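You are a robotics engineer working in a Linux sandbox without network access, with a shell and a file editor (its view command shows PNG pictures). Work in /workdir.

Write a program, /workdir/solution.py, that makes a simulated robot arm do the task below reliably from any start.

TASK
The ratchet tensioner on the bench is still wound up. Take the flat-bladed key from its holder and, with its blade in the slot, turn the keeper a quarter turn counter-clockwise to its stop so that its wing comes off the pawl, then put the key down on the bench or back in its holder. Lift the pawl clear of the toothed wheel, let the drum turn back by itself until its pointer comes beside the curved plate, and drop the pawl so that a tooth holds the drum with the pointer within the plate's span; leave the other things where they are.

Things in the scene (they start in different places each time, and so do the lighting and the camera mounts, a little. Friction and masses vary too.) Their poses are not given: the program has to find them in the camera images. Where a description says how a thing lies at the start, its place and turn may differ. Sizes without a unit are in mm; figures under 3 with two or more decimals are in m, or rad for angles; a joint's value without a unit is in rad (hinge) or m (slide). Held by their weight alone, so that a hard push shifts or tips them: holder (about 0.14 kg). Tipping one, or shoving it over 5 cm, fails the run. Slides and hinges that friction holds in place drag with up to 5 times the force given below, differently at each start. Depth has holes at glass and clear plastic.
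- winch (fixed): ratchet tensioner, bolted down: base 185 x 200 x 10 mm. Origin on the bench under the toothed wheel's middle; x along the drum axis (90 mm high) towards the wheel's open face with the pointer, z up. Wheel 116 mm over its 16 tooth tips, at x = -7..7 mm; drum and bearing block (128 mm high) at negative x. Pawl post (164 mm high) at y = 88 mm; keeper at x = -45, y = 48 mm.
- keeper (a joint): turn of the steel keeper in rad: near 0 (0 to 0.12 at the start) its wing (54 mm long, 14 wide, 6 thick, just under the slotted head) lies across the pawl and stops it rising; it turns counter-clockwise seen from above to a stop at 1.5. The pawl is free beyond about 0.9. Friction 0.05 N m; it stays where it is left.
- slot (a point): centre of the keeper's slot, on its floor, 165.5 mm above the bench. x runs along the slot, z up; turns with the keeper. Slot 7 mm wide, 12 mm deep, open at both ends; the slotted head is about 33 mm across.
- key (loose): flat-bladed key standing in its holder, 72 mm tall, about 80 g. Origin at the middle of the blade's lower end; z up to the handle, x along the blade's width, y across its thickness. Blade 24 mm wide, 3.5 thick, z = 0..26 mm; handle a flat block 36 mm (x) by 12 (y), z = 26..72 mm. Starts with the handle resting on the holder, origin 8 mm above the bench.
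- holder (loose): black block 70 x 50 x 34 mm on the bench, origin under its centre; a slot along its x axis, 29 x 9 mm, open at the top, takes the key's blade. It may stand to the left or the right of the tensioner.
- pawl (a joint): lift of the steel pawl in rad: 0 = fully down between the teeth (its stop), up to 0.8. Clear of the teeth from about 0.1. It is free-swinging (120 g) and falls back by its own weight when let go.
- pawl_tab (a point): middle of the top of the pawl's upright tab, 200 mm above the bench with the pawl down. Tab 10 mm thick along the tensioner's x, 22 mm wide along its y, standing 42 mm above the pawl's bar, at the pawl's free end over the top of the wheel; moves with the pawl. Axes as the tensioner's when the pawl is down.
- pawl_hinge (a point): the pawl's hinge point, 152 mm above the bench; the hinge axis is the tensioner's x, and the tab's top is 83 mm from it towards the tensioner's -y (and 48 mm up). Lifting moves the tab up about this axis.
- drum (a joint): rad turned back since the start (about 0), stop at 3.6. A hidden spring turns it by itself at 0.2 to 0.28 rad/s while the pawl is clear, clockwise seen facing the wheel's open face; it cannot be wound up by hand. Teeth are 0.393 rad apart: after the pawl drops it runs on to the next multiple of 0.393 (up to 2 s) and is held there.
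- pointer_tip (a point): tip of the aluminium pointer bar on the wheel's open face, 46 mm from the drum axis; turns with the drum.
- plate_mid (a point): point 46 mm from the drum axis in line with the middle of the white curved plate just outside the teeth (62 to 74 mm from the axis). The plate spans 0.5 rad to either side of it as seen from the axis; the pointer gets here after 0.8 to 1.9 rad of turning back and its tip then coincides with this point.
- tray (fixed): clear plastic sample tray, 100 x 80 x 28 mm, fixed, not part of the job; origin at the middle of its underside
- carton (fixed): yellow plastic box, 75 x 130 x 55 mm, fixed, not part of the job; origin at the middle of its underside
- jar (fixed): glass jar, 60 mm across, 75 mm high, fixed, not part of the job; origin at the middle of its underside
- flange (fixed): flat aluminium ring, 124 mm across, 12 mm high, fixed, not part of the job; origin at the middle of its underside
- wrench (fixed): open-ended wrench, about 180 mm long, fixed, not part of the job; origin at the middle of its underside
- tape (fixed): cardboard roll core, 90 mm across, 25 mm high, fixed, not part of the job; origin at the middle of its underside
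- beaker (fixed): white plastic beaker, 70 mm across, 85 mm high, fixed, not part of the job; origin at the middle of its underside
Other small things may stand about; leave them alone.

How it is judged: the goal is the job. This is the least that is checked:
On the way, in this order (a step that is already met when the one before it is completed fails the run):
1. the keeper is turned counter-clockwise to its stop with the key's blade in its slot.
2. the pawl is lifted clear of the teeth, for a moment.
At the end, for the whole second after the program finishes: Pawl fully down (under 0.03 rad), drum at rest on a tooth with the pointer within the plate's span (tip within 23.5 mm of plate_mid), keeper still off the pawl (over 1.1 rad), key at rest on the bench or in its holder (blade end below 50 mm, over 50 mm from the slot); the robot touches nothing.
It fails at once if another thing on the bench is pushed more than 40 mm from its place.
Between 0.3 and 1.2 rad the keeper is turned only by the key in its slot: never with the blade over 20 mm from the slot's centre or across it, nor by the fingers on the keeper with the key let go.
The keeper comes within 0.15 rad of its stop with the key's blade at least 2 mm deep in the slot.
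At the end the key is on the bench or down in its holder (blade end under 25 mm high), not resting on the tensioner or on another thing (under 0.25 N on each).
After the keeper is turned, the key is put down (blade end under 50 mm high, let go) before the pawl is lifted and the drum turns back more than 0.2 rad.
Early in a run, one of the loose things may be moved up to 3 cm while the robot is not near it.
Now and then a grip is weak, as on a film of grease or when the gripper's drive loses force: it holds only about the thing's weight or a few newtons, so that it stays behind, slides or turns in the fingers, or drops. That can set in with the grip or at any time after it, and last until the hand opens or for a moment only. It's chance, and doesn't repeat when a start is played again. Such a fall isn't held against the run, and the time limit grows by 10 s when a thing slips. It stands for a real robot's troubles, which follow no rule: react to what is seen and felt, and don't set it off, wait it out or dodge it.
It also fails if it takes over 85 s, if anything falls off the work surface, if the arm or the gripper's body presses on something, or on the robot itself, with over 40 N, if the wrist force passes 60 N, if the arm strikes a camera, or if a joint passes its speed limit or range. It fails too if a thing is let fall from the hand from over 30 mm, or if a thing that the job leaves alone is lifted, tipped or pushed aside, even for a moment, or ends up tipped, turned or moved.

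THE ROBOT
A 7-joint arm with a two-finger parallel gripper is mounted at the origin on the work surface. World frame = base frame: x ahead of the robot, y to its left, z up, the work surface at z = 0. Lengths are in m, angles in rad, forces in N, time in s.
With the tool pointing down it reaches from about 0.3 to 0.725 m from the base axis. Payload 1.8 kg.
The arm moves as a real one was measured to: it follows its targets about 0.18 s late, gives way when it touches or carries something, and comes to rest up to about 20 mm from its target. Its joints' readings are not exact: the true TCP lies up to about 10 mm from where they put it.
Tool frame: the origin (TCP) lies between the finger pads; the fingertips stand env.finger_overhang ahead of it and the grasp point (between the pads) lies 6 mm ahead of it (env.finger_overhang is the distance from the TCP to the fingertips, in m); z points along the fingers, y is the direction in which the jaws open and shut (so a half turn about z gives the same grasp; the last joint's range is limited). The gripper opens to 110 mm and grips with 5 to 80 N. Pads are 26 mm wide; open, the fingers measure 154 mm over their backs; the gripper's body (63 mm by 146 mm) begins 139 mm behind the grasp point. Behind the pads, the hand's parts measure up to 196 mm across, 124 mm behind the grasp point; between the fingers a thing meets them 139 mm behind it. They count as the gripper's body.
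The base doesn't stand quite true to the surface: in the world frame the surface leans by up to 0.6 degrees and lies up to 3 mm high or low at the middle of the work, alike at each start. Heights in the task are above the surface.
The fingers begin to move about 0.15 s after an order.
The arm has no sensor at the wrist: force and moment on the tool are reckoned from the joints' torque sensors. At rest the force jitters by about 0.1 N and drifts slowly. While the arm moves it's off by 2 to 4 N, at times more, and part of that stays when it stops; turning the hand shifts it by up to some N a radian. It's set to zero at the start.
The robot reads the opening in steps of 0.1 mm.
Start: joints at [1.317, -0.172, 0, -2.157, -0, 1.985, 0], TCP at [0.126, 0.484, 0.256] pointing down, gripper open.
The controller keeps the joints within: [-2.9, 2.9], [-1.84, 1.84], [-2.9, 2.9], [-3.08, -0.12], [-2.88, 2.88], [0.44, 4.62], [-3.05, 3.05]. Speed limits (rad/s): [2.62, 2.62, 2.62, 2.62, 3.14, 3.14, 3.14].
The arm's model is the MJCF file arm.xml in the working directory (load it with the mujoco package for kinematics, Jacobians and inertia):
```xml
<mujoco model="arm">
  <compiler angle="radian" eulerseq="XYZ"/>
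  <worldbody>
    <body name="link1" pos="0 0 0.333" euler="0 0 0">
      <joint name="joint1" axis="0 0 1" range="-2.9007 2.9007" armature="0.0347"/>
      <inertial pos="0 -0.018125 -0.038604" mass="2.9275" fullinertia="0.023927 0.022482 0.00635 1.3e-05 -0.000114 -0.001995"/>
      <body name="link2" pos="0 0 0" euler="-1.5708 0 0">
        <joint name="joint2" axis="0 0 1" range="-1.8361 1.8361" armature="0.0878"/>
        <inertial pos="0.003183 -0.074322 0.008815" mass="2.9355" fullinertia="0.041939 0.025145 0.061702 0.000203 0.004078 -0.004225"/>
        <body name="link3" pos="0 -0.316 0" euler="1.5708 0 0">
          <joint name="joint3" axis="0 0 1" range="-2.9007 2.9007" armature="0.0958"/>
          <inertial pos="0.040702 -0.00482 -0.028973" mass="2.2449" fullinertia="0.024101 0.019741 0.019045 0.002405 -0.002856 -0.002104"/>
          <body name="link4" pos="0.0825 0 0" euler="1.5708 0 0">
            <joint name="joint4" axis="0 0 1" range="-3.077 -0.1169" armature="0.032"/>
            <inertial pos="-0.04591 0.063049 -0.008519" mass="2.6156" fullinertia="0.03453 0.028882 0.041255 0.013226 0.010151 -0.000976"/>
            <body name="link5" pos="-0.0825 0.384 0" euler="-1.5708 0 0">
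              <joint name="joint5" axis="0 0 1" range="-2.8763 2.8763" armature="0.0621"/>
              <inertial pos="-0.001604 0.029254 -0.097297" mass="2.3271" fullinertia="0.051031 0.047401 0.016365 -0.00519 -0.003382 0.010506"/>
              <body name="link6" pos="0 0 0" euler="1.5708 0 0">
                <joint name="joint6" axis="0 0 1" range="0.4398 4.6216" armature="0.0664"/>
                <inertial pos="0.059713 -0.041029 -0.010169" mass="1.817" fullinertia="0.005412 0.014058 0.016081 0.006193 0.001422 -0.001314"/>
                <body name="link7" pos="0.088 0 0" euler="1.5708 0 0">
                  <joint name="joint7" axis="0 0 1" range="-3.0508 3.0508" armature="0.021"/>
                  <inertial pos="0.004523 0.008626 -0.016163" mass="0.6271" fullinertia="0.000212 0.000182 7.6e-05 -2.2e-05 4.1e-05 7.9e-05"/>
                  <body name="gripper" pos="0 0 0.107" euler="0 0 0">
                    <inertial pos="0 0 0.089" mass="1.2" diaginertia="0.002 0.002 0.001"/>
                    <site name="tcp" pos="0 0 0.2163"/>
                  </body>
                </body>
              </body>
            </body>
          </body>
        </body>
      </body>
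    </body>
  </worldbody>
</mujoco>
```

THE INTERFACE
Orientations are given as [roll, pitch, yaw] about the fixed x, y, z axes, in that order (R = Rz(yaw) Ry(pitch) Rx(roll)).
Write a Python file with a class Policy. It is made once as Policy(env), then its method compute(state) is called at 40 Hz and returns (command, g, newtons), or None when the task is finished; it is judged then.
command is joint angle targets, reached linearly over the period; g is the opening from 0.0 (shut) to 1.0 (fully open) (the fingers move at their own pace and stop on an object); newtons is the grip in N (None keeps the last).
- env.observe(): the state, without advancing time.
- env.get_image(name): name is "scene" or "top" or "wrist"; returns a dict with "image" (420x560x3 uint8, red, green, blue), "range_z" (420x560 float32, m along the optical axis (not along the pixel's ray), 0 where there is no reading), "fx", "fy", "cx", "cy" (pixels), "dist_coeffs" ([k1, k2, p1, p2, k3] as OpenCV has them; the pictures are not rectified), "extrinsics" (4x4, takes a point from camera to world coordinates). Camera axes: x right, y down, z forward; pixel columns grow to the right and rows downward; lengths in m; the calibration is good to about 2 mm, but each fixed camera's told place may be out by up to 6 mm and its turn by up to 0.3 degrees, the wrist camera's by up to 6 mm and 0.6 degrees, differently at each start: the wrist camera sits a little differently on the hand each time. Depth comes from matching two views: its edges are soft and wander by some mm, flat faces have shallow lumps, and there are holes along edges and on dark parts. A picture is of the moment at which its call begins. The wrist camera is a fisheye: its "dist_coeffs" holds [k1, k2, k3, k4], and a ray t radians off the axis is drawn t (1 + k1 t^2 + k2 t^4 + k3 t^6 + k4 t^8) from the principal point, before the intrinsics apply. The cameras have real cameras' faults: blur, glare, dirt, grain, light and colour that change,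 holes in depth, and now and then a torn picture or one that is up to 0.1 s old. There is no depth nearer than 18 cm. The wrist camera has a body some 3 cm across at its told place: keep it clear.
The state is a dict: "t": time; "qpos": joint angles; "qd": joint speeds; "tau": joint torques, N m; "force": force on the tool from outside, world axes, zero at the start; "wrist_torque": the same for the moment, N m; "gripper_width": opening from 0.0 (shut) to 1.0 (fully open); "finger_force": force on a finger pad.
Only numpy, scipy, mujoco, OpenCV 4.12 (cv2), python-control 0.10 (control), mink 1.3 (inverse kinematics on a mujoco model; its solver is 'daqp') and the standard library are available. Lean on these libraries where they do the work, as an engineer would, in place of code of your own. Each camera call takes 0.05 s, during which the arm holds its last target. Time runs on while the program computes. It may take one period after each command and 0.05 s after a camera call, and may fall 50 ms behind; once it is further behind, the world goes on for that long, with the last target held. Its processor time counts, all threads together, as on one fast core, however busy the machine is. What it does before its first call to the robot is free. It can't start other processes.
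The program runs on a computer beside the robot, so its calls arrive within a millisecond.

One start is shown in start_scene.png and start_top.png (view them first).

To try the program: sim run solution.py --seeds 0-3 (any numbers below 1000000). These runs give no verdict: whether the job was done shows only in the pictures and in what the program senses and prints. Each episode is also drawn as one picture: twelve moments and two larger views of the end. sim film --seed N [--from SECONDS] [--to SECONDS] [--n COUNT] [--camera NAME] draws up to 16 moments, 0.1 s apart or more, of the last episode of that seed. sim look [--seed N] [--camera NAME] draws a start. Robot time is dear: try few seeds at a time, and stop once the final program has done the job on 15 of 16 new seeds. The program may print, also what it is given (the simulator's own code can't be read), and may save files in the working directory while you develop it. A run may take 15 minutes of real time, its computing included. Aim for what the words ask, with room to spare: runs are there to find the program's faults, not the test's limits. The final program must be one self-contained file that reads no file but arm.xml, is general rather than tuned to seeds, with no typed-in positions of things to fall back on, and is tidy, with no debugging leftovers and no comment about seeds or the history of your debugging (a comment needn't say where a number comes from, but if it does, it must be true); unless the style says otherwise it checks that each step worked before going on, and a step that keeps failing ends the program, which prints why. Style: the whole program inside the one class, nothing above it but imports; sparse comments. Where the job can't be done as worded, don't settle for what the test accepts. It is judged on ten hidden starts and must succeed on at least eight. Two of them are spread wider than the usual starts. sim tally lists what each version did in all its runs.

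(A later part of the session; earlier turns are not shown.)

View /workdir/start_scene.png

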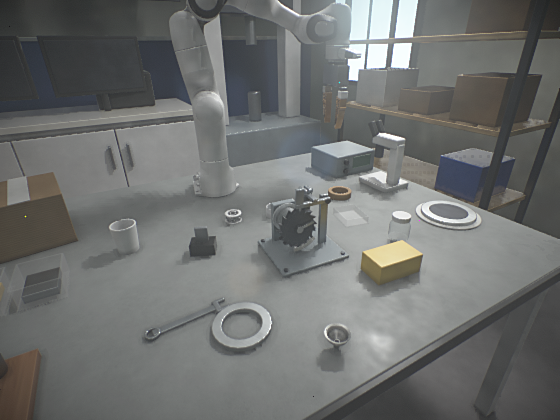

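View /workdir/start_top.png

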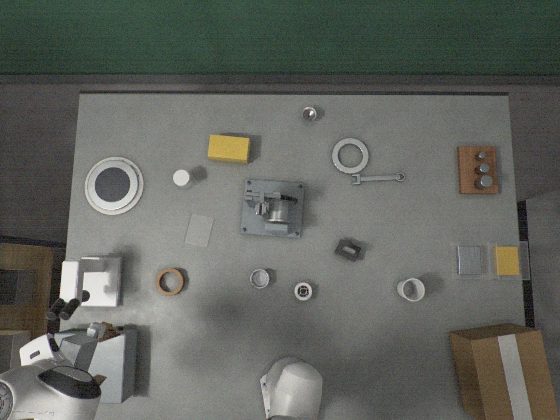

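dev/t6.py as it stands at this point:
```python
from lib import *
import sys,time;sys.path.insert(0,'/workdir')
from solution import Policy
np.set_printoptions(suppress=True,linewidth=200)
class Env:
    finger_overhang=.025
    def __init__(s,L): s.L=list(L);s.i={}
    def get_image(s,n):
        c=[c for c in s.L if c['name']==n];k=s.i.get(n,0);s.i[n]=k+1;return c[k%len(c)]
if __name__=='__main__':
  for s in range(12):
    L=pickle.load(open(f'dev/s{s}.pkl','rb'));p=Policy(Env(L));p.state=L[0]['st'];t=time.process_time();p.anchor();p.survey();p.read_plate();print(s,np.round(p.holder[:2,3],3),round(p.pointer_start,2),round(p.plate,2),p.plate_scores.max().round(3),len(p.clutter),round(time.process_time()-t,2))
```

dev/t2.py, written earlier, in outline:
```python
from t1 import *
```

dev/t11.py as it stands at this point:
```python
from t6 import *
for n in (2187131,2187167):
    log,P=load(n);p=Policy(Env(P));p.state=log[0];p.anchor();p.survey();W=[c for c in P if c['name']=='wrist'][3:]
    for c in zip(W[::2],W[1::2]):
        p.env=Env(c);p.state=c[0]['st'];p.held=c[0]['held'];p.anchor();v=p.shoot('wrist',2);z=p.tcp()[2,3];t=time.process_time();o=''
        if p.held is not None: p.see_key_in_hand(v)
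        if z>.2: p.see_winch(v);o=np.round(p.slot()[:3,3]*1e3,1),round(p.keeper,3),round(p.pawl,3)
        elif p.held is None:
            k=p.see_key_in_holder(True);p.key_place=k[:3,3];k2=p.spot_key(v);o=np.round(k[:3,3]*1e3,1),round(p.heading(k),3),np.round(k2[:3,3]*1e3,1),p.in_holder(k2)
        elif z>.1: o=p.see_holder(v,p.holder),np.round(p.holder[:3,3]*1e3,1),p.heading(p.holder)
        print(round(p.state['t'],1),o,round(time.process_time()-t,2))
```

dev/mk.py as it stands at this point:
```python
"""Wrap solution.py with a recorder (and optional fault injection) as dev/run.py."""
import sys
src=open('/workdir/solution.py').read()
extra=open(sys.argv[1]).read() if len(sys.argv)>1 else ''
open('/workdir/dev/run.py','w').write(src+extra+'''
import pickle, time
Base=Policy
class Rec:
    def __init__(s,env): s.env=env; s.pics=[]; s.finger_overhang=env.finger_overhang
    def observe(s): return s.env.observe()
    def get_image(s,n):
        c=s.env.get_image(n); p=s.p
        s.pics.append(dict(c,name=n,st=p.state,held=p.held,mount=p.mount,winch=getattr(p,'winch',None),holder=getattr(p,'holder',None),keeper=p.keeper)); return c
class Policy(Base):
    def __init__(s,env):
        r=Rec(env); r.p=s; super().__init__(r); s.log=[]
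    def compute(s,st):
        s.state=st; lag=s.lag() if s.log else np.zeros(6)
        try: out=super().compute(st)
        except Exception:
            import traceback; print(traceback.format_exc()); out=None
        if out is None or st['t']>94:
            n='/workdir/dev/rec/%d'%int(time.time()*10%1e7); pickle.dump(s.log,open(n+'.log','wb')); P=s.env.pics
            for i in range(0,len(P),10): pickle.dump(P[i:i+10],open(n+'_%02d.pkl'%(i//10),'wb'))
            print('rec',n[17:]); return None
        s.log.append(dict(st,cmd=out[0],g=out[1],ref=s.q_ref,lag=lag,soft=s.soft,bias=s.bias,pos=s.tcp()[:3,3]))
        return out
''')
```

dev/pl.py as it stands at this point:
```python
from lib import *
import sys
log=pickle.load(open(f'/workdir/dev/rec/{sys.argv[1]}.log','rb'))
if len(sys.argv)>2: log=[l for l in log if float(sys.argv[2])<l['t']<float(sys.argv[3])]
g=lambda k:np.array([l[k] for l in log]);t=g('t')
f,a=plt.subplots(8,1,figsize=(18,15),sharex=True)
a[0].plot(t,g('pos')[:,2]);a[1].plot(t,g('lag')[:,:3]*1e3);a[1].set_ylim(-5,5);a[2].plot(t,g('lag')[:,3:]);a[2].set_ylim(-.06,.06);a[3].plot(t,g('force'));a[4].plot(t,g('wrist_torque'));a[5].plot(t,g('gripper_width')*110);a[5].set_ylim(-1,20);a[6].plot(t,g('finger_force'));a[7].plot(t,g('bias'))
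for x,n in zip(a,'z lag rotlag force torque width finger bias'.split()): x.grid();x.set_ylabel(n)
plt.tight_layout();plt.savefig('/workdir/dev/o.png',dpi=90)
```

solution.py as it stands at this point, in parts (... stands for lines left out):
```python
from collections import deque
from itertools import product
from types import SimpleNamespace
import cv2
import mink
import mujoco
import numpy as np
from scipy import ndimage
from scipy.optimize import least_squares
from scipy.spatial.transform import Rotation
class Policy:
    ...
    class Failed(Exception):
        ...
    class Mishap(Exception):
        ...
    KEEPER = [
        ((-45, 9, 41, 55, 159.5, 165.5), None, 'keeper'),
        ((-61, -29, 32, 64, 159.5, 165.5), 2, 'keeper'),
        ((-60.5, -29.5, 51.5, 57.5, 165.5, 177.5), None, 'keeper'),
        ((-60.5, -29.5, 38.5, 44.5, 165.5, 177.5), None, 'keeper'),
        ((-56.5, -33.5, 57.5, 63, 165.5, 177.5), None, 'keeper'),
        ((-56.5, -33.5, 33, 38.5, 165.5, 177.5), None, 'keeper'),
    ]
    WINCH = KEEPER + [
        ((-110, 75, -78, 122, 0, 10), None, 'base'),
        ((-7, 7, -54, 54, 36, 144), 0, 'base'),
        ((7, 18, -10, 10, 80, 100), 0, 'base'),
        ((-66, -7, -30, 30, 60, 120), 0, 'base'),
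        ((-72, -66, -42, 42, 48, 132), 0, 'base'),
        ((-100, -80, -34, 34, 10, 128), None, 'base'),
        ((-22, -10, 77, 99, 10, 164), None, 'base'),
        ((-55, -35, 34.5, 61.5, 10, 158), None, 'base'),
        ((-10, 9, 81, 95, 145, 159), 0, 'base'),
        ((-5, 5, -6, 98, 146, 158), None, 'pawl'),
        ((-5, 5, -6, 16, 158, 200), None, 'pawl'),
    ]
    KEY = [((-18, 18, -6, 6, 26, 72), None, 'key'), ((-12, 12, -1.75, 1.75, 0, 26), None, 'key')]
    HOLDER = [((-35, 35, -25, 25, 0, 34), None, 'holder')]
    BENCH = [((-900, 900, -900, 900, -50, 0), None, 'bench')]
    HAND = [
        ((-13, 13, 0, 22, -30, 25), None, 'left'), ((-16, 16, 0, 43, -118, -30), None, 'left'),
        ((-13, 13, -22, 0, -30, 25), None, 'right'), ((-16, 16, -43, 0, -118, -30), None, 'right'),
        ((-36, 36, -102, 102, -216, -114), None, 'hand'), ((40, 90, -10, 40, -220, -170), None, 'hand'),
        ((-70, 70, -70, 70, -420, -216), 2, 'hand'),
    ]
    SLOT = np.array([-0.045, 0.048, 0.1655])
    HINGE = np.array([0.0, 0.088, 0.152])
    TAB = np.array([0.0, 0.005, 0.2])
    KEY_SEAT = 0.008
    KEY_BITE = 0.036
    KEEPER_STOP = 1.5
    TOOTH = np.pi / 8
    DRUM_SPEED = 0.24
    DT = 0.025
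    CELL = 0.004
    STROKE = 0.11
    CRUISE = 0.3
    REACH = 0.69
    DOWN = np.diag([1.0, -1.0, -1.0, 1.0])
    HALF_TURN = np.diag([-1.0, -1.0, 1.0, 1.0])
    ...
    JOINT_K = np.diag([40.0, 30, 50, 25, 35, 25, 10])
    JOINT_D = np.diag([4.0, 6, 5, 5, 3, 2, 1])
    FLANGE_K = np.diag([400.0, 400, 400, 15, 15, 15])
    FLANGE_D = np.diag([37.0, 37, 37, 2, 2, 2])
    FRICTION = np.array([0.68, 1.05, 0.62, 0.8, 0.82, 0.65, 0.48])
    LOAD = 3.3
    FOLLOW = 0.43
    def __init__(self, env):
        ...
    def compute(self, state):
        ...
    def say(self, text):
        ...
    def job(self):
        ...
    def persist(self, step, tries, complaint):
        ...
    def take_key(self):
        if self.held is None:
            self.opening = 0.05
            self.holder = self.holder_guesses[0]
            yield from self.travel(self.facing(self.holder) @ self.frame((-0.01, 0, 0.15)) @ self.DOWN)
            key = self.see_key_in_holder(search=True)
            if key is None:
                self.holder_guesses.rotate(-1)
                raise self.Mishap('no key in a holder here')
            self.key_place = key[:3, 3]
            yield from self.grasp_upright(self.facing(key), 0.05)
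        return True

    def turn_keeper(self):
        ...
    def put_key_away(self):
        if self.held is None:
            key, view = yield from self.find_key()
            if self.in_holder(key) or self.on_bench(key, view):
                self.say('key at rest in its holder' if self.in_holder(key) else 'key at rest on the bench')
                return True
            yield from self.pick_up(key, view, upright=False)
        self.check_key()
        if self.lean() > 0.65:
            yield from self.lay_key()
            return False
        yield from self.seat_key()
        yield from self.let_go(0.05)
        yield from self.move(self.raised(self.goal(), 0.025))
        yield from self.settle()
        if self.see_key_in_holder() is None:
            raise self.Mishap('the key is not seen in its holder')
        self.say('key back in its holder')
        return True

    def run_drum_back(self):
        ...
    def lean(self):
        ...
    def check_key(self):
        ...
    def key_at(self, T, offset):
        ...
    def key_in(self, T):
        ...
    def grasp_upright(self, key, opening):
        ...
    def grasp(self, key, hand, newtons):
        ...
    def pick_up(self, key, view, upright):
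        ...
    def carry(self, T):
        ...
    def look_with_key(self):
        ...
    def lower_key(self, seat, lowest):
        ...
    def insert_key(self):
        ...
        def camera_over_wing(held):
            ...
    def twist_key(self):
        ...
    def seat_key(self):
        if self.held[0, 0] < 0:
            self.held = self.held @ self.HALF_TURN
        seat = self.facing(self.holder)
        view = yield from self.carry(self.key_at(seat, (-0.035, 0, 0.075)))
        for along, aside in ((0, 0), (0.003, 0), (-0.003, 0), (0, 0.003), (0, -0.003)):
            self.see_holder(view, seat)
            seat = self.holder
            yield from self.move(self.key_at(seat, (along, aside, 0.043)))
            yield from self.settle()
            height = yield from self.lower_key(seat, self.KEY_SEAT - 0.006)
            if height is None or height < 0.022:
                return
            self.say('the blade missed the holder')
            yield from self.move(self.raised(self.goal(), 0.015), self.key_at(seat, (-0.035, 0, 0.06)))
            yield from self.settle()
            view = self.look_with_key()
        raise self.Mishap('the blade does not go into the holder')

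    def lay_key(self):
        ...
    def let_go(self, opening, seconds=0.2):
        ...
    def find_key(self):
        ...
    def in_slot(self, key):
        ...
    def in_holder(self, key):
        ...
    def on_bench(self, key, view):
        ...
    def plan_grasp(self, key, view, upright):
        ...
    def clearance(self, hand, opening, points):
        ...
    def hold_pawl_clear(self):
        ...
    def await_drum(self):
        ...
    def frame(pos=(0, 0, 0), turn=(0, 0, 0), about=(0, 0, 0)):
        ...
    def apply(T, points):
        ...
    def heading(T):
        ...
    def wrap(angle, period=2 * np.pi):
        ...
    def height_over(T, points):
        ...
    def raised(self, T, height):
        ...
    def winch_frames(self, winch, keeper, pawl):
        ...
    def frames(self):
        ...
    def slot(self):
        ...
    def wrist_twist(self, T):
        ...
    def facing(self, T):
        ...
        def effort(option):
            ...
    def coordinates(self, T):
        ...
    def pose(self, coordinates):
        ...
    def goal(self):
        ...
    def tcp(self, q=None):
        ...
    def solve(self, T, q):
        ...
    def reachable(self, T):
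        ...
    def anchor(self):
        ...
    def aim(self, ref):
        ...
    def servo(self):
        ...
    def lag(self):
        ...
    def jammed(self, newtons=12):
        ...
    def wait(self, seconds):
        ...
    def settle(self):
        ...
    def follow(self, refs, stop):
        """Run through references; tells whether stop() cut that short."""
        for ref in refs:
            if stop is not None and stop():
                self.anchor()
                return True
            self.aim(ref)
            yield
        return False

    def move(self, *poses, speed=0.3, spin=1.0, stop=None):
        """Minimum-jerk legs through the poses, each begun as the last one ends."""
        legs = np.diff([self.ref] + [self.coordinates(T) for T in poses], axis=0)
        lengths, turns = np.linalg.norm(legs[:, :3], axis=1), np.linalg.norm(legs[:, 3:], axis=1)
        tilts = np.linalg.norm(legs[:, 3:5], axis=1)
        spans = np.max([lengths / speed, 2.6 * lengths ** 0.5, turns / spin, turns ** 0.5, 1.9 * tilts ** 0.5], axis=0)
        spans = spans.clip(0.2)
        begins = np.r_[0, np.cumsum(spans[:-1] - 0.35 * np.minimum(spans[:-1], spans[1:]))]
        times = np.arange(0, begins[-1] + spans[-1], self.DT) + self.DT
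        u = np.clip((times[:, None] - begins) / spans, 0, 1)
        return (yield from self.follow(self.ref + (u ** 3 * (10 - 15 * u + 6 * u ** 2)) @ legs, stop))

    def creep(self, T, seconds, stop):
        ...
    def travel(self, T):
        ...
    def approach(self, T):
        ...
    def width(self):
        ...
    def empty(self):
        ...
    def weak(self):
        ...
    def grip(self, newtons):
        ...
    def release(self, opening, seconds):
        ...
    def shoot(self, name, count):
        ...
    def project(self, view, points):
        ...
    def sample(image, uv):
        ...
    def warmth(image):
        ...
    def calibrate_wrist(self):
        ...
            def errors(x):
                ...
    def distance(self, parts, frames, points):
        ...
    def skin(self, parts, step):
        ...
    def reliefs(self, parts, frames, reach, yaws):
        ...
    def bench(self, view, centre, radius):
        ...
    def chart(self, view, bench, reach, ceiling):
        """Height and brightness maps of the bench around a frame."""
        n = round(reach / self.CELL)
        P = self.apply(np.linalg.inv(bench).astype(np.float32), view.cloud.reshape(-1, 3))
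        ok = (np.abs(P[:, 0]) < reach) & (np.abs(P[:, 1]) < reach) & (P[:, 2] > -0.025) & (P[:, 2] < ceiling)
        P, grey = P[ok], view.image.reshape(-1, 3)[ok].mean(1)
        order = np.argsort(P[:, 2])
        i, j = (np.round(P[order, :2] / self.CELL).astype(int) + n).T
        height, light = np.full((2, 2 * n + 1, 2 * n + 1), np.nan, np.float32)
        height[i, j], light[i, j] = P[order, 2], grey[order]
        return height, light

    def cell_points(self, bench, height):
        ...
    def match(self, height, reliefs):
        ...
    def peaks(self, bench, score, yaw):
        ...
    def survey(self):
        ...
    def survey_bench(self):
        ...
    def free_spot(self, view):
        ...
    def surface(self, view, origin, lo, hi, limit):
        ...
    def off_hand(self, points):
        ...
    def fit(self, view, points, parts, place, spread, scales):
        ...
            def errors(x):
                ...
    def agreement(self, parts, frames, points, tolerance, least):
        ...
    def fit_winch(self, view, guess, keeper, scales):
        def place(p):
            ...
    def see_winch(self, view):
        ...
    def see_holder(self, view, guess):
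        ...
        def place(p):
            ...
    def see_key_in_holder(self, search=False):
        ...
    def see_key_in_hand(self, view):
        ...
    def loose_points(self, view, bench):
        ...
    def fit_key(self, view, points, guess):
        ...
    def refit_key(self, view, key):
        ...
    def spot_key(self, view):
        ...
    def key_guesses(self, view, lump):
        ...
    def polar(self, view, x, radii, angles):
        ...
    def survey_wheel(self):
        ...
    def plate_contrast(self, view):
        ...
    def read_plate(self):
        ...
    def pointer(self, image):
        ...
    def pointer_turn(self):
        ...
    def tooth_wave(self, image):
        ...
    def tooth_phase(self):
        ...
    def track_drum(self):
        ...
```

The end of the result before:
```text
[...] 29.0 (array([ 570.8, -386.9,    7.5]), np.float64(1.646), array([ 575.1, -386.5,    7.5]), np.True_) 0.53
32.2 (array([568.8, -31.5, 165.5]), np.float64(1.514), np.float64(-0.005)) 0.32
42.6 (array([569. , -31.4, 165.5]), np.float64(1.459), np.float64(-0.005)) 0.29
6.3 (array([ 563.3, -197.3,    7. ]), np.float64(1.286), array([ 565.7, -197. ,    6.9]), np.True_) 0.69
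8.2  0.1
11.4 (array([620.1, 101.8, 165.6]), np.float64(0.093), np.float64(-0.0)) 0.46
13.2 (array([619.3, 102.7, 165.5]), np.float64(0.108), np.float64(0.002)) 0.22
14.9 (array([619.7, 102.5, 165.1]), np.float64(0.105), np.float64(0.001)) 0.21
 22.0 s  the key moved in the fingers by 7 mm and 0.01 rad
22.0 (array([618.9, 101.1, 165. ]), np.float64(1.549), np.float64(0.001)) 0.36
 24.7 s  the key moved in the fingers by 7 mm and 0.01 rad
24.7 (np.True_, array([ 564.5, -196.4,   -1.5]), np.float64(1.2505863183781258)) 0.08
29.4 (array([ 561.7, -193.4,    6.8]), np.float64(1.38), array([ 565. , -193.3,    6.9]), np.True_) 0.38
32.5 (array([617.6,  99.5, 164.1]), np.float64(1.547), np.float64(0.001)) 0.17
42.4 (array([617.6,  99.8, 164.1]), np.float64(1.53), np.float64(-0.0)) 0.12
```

```bash
cd /workdir; cat > dev/t12.py <<'E'
from t6 import *
from t2 import wire
f,a=plt.subplots(4,6,figsize=(21,14));a=a.ravel();i=0
for n in (2187131,2187167):
    log,P=load(n);p=Policy(Env(P));p.state=log[0];p.anchor();p.survey();W=[c for c in P if c['name']=='wrist'][3:];H=W[2]['holder']
    for c in zip(W[::2],W[1::2]):
        p.env=Env(c);p.state=c[0]['st'];p.held=c[0]['held'];p.anchor();v=p.shoot('wrist',2);z=p.tcp()[2,3]
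        if not .1<z<.2: continue
        R=[];rng=np.random.default_rng(0)
        for k in range(8):
            p.see_holder(v,H@p.frame(rng.normal(size=3)*[.003,.003,.001],(0,0,rng.normal()*.07)));R.append(np.r_[p.holder[:2,3]*1e3,p.heading(p.holder)*1e3])
        print(np.mean(R,0).round(1),np.std(R,0).round(1))
        u,w=p.project(v,H[:3,3]+[0,0,.03]);a[i].imshow(v.image/np.percentile(v.image,98)/1.2);wire(p,v,p.HOLDER,p.frames(),a[i]);a[i+1].imshow(np.where(v.smooth,v.cloud[...,2],np.nan),vmin=0,vmax=.08,cmap='turbo');wire(p,v,p.HOLDER,p.frames(),a[i+1])
        for x in a[i:i+2]: x.set_xlim(u-45,u+45);x.set_ylim(w+45,w-45)
        b=p.bench(v,H[:3,3],.2);h=p.chart(v,b,.1,.09)[0];sc,y=p.match(h,p.holder_reliefs);a[i+2].imshow(h,cmap='turbo',vmin=0,vmax=.08);a[i+3].imshow(sc);a[i+3].set_title((sc.max().round(2),y.ravel()[sc.argmax()].round(2)));i+=4
plt.tight_layout();plt.savefig('dev/o.png',dpi=90)
E
python dev/t12.py 2>&1 | grep -v Clip
```

View /workdir/dev/o.png

```text
[ 571.5 -387.7 1644.1] [0.  0.  0.3]
[ 570.3 -387.7 1651.1] [ 0.3  0.4 21. ]
[ 570.4 -387.6 1669.1] [1.6 0.2 6.4]
[ 564.9 -196.9 1283.5] [0.7 0.2 2.1]
[ 563.3 -195.2 1280.5] [ 1.1  0.7 14.7]
[ 563.5 -195.3 1264.2] [1.1 0.3 4.2]
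```

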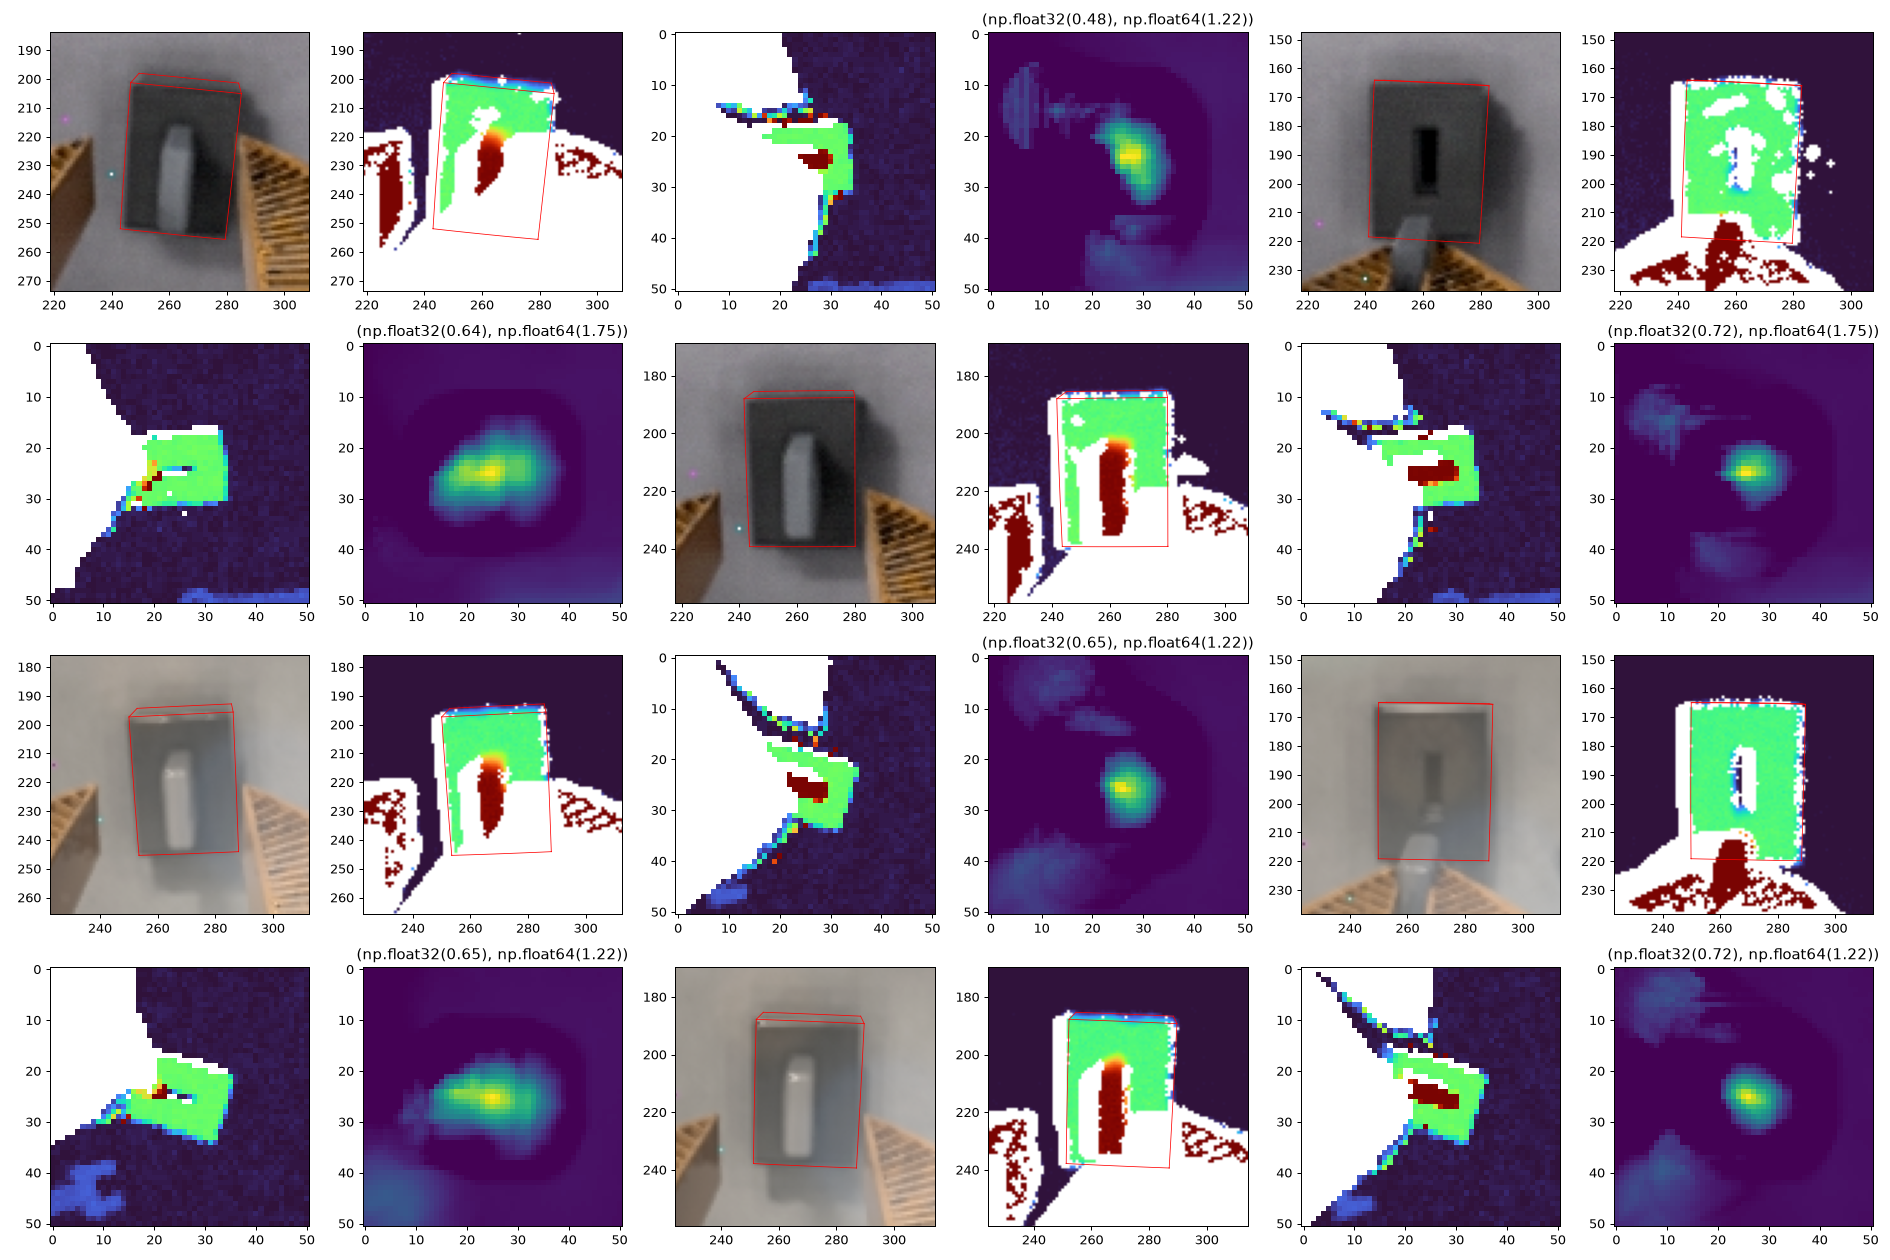

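```bash
cd /workdir; python - <<'E'
s=open('solution.py').read()
s=s.replace("self.frame((-0.01, 0, 0.15)) @ self.DOWN","self.frame((-0.045, 0, 0.15)) @ self.DOWN")
s=s.replace("        yield from self.move(self.raised(self.goal(), 0.025))\n        yield from self.settle()\n        if self.see_key","        yield from self.move(self.raised(self.goal(), 0.02) @ self.frame((-0.04, 0, 0)))\n        yield from self.settle()\n        if self.see_key")
s=s.replace("(-0.035, 0, 0.075)","(-0.042, 0, 0.075)").replace("(-0.035, 0, 0.06)","(-0.042, 0, 0.065)")
s=s.replace("""(P[:, 2] > -0.025) & (P[:, 2] < ceiling)
""","""(P[:, 2] > -0.025) & (P[:, 2] < ceiling)
        if view.name == 'wrist':
            ok &= view.smooth.ravel()
""")
open('solution.py','w').write(s)
E
OMP_NUM_THREADS=1 OPENBLAS_NUM_THREADS=1 python dev/t11.py | grep "True_" | cut -c1-150; python dev/mk.py dev/verb.py; sim run dev/run.py --seeds 3-5
```

```text
5.9 (array([ 570.1, -387.4,    7.5]), np.float64(1.647), array([ 565.9, -386.3,    7.6]), np.True_) 0.59
23.9 (np.True_, array([ 571. , -387.2,   -0.6]), np.float64(1.6555696214499818)) 0.11
29.0 (array([ 570.8, -386.8,    7.5]), np.float64(1.646), array([ 575.1, -386.5,    7.5]), np.True_) 0.52
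6.3 (array([ 563.4, -197.3,    7. ]), np.float64(1.286), array([ 565.7, -197. ,    6.9]), np.True_) 0.66
24.7 (np.True_, array([ 564.7, -196.2,   -1.5]), np.float64(1.2572230657453565)) 0.1
29.4 (array([ 561.7, -193.4,    6.8]), np.float64(1.38), array([ 565. , -193.3,    6.9]), np.True_) 0.65
seed 3: ran (50.94 s, 1.09 s of it while the program computed)
  peaks (forces smoothed over 0.04 s; joint_speed as a share of its limit): {'wrist_N': 5.5, 'joint_speed': 0.78}
  printed:
      5.7 s    holder [ 4.067e+02 -2.822e+02 -1.000e-01] 1.001 True
     12.1 s    slot [519.8   3.9 166.6] yaw -0.243 keeper 0.077 pawl -0.002
     13.7 s    slot [519.6   5.1 166.4] yaw -0.239 keeper 0.068 pawl -0.007
     16.4 s    touch None
     17.9 s  leaving the key in the slot to take it anew
     19.0 s    slot [519.9   4.1 166.6] yaw -0.241 keeper 0.072 pawl -0.006
     19.0 s    key (array([0.521, 0.004, 0.166]), array([ 0.01, -0.04,  1.  ]))
     25.1 s    felt True
     27.2 s    slot [518.3   2.7 166. ] yaw -0.245 keeper 1.481 pawl -0.003
     27.2 s  keeper at 1.48 rad
     30.0 s  the key moved in the fingers by 7 mm and 0.01 rad
     30.0 s    holder [ 4.076e+02 -2.809e+02 -1.000e-01] 1.072 True
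     33.1 s    touch 8.0
     35.1 s    holder [ 405.7 -282.6   -0. ] 1.012 True
     35.1 s  key back in its holder
     39.2 s    slot [517.6   2.  165.4] yaw -0.240 keeper 1.485 pawl -0.005
     48.8 s    drum at drop 1.27 for tooth 4
     49.3 s    slot [517.    1.9 165.2] yaw -0.242 keeper 1.492 pawl -0.006
     49.3 s  pawl down, drum at 1.57 rad (pointer 1.55), plate at 1.50
     49.3 s  done
    rec 2198612
seed 4: ran (44.97 s, 1.32 s of it while the program computed)
  peaks (forces smoothed over 0.04 s; joint_speed as a share of its limit): {'wrist_N': 7.65, 'joint_speed': 0.74}
  printed:
      5.3 s    holder [ 418.8 -190.3   -1.5] 0.990 True
     11.6 s  the key moved in the fingers by 3 mm and 0.00 rad
     11.6 s    slot [581.   96.8 165.4] yaw -0.515 keeper 0.029 pawl -0.001
     12.8 s    slot [580.5  97.5 165.3] yaw -0.513 keeper 0.027 pawl 0.002
     15.4 s    touch -0.4
     19.1 s    felt True
     20.6 s    slot [580.4  95.4 164.7] yaw -0.523 keeper 1.507 pawl -0.001
     20.6 s  keeper at 1.51 rad
     23.6 s    holder [ 418.  -189.7   -1.5] 0.980 True
     27.3 s    touch 8.2
     29.4 s    holder [ 418.9 -190.5   -1.5] 1.052 True
     29.4 s  key back in its holder
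     33.0 s    slot [578.8  94.6 163.6] yaw -0.511 keeper 1.508 pawl 0.000
     42.7 s    drum at drop 1.24 for tooth 4
     43.2 s    slot [578.3  94.4 163.4] yaw -0.503 keeper 1.519 pawl 0.002
     43.2 s  pawl down, drum at 1.57 rad (pointer 1.47), plate at 1.54
     43.2 s  done
    rec 2198513
seed 5: ran (43.58 s, 1.23 s of it while the program computed)
  peaks (forces smoothed over 0.04 s; joint_speed as a share of its limit): {'wrist_N': 4.77, 'joint_speed': 0.48}
  printed:
      4.6 s    holder [344.2 372.5   0.9] 1.152 True
     10.0 s    slot [438.8 165.  164.3] yaw -0.177 keeper 0.034 pawl 0.011
     11.7 s    slot [438.2 165.7 164.7] yaw -0.188 keeper 0.046 pawl 0.011
     14.1 s    touch 0.7
     17.6 s    felt True
     19.3 s    slot [438.5 163.4 163.8] yaw -0.203 keeper 1.545 pawl 0.008
     19.3 s  keeper at 1.55 rad
     21.9 s    holder [344.5 372.3   1. ] 1.155 True
     25.6 s    touch 8.7
     28.2 s    holder [343.9 371.2   0.8] 1.196 True
     28.2 s  key back in its holder
     31.6 s    slot [437.4 162.9 163.5] yaw -0.190 keeper 1.543 pawl 0.010
     41.2 s    drum at drop 1.25 for tooth 4
     41.7 s    slot [436.8 162.9 163. ] yaw -0.188 keeper 1.485 pawl 0.009
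     41.7 s  pawl down, drum at 1.57 rad (pointer 1.60), plate at 1.68
     41.7 s  done
    rec 2198446
seed 3 drawn, picture: /workdir/pics/film_20_3.png
seed 4 drawn, picture: /workdir/pics/film_20_4.png
seed 5 drawn, picture: /workdir/pics/film_20_5.png
3 run
```

```bash
cd /workdir; python dev/pl.py 2198612
```

View /workdir/dev/o.png

View /workdir/pics/film_20_3.png

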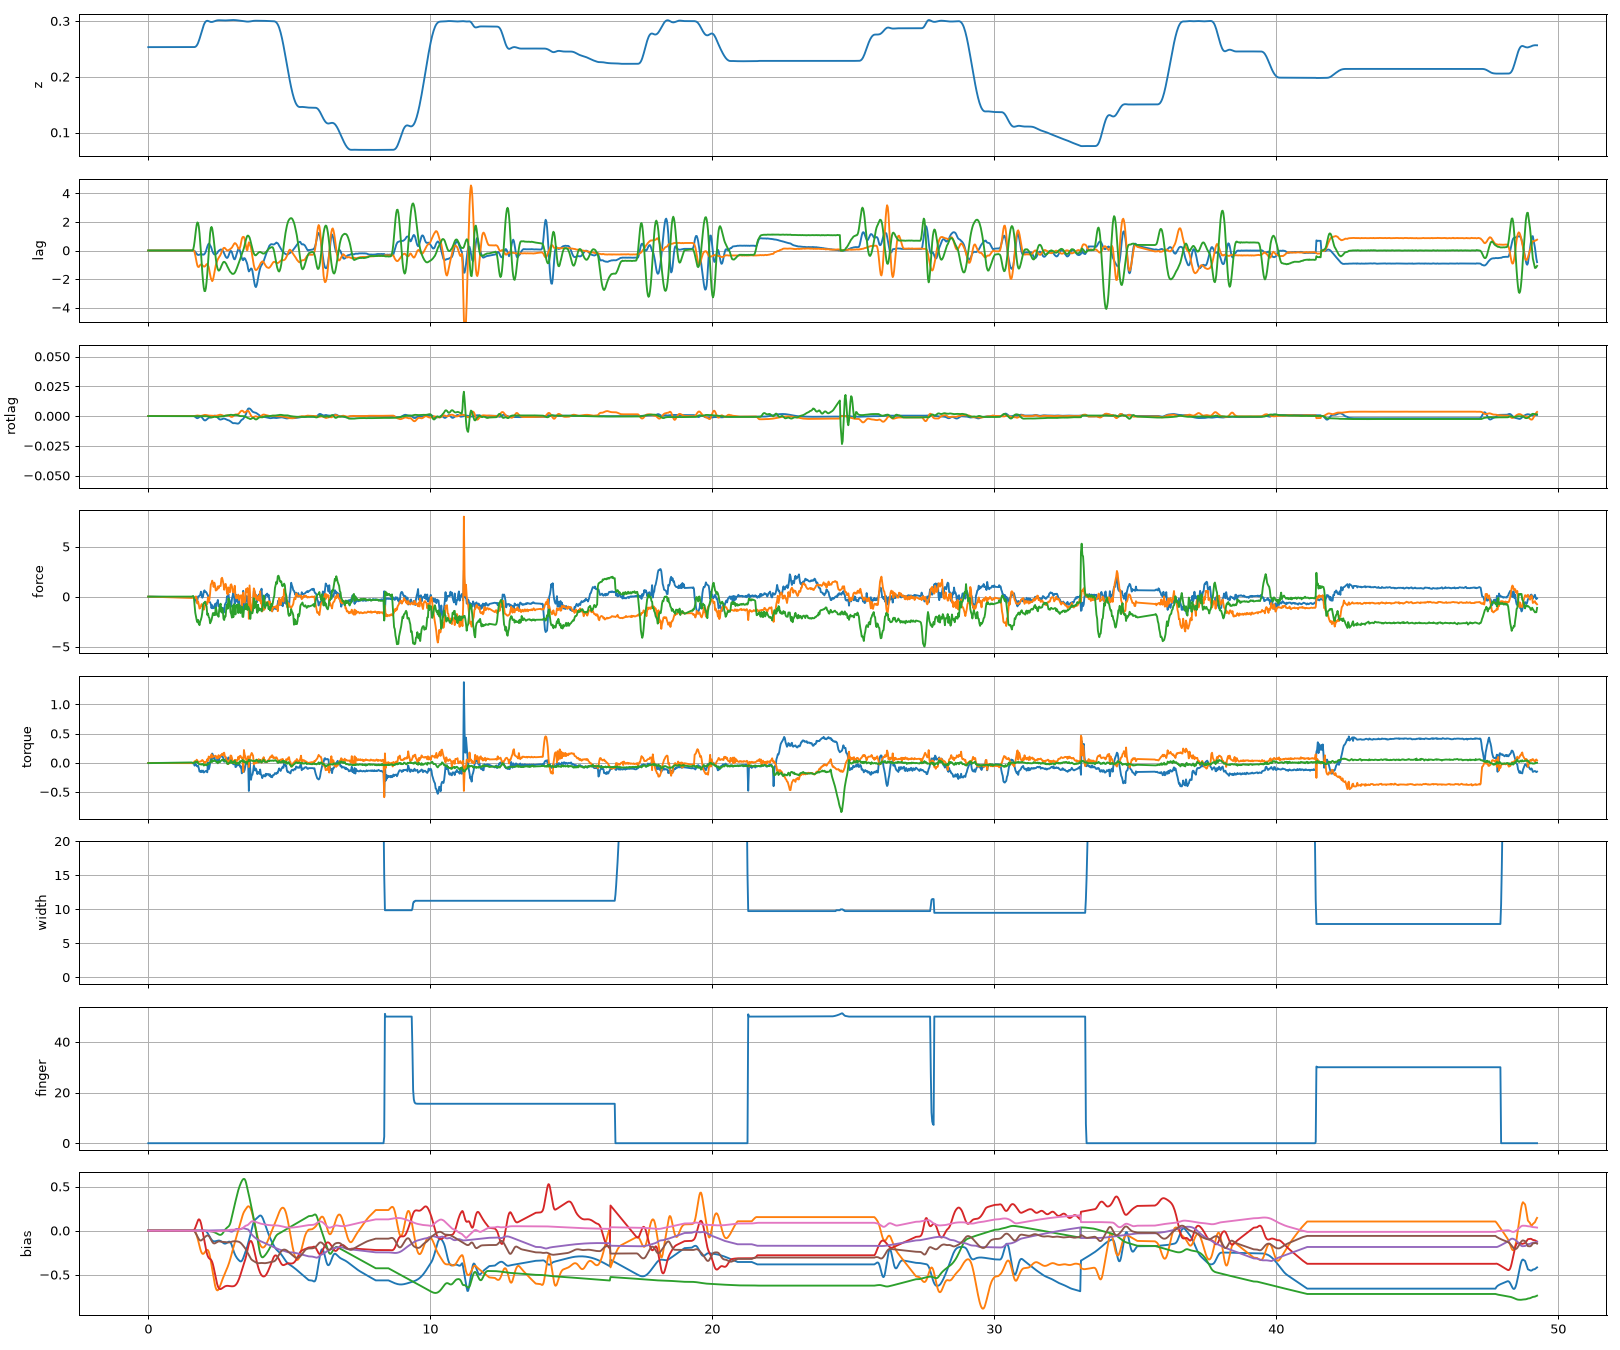

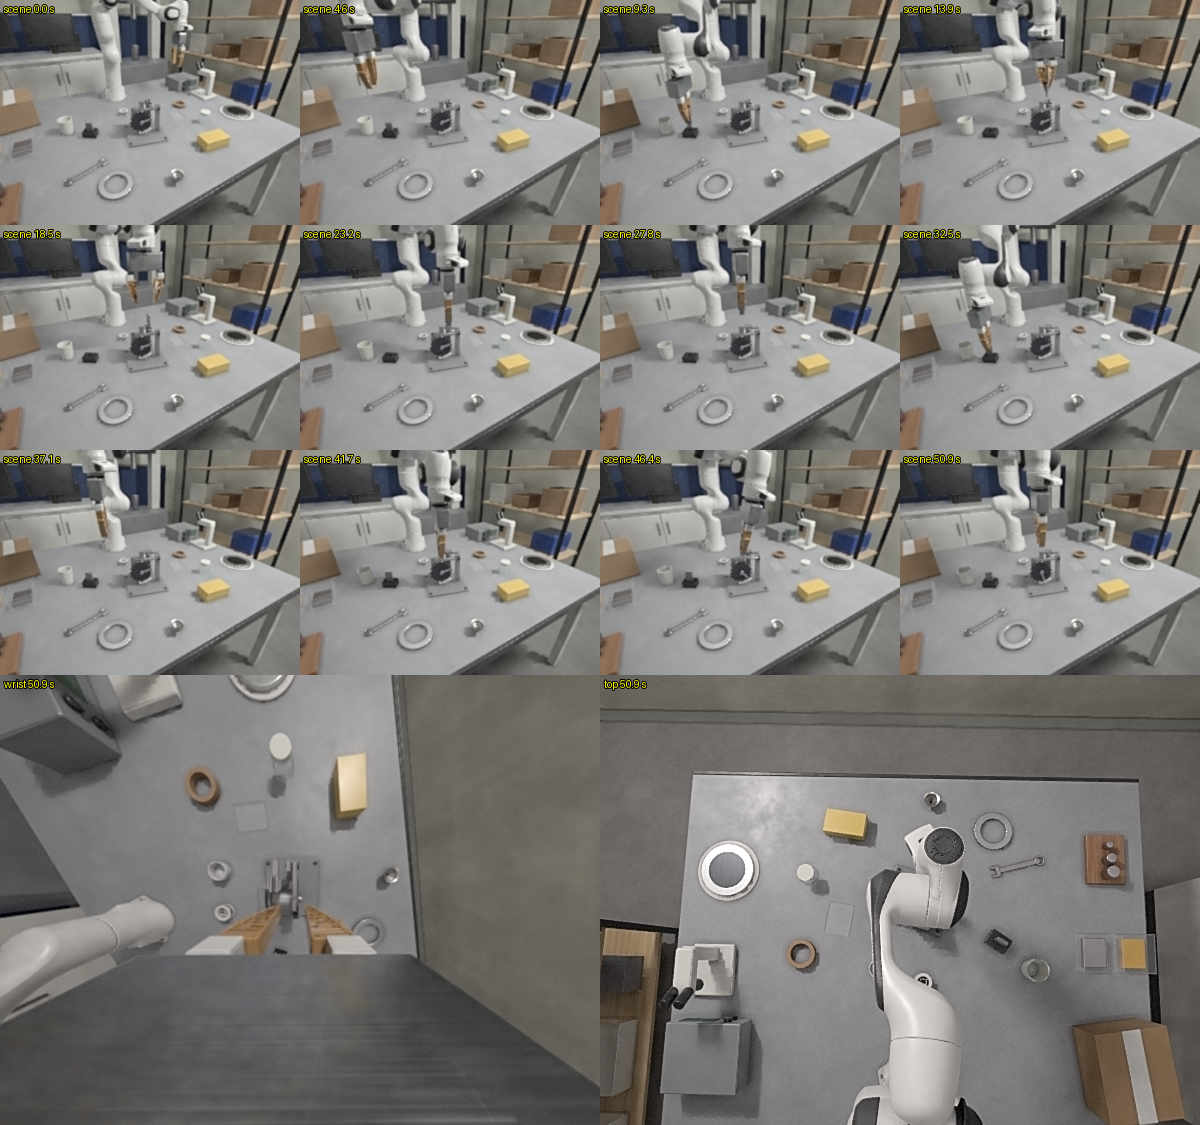

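```bash
cd /workdir; python - <<'E'
s=open('solution.py').read()
a=s.index("        legs = np.diff([self.ref]");b=s.index("        begins = np.r_")
s=s[:a]+'''        knots = np.array([self.ref] + [self.coordinates(T) for T in poses])
        legs = np.diff(knots, axis=0)
        lengths, tilts = np.linalg.norm(legs[:, :3], axis=1), np.linalg.norm(legs[:, 3:5], axis=1)
        turns = np.abs(np.diff(knots[:, 5] - np.arctan2(knots[:, 1], knots[:, 0]))) + 0.5 * tilts
        spans = np.max([lengths / speed, 2.6 * lengths ** 0.5, turns / spin, turns ** 0.5, 1.9 * tilts ** 0.5], axis=0)
        spans = spans.clip(0.2)
'''+s[b:]
s=s.replace('''            self.aim(ref)
            yield
        return False
''','''            self.aim(ref)
            yield
        for _ in range(40):
            if np.abs(self.tcp(self.q_ref) - self.goal()).max() < 0.001:
                break
            self.aim(self.ref)
            yield
        return False
''')
open('solution.py','w').write(s)
E
cat > dev/inj.py <<'E'

class Policy(Policy):
    fired=None
    def compute(s,st):
        out=super().compute(st)
        if out is None: return None
        if s.fired is None and s.held is not None and TRIG(s): s.fired=st['t']; s.say('INJECT')
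        if s.fired is not None and st['t']<s.fired+.25: out=(out[0],.2,out[2])
        return out
E
inj(){ cat dev/verb.py dev/inj.py > dev/x.py; echo "TRIG=lambda s: $1" >> dev/x.py; python dev/mk.py dev/x.py; }
declare -f inj > dev/inj.sh
inj "np.hypot(*(s.tcp()-s.holder)[:2,3])>.06"; sim run dev/run.py --seeds 7
```

```text
seed 7: ran (56.16 s, 2.58 s of it while the program computed)
  peaks (forces smoothed over 0.04 s; joint_speed as a share of its limit): {'wrist_N': 4.66, 'joint_speed': 0.66}
  printed:
      5.4 s    holder [ 4.994e+02 -1.972e+02 -2.000e-01] 1.924 True
      9.9 s  INJECT
     12.0 s  the key slipped from the fingers
     13.6 s    holder [ 505.  -198.2    4.1] 1.901 True
     13.6 s    key (array([ 0.528, -0.046,  0.008]), array([-0.  ,  1.  , -0.01]))
     13.6 s    grasp [[0.966, -0.0, 0.259], [-0.044, 0.0, 0.016]] 0.052
     27.9 s    touch -2.2
     31.8 s    holder [ 502.3 -202.     2.8] 1.924 True
     31.8 s    key (array([ 0.6  , -0.064,  0.006]), array([-0.02,  1.  ,  0.02]))
     31.8 s    grasp [[-0.707, -0.0, -0.707], [0.033, 0.0, 0.065]] 0.052
     35.7 s  the key is not where it was seen
     39.1 s    holder [ 502.3 -202.     1.3] 1.861 True
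     39.1 s    key (array([ 0.599, -0.065,  0.005]), array([ 0.02, -1.  ,  0.02]))
     39.1 s    grasp [[-0.707, -0.0, -0.707], [0.033, -0.0, 0.064]] 0.052
     43.1 s  the key is not where it was seen
     46.5 s    holder [ 502.4 -201.7    1.2] 1.869 True
     46.5 s    key (array([ 0.603, -0.065,  0.004]), array([-0.02,  1.  ,  0.02]))
     46.5 s    grasp [[-0.707, -0.0, -0.707], [0.033, 0.0, 0.064]] 0.052
     50.7 s  the key is not where it was seen
     54.1 s    holder [ 501.6 -200.9    1.2] 1.843 True
     54.1 s    key (array([0.765, 0.13 , 0.032]), array([-1.  , -0.05, -0.01]))
     54.1 s  stopping: the key lies where the hand cannot take it
    rec 2199702
seed 7 drawn, picture: /workdir/pics/film_21_7.png
1 run
```

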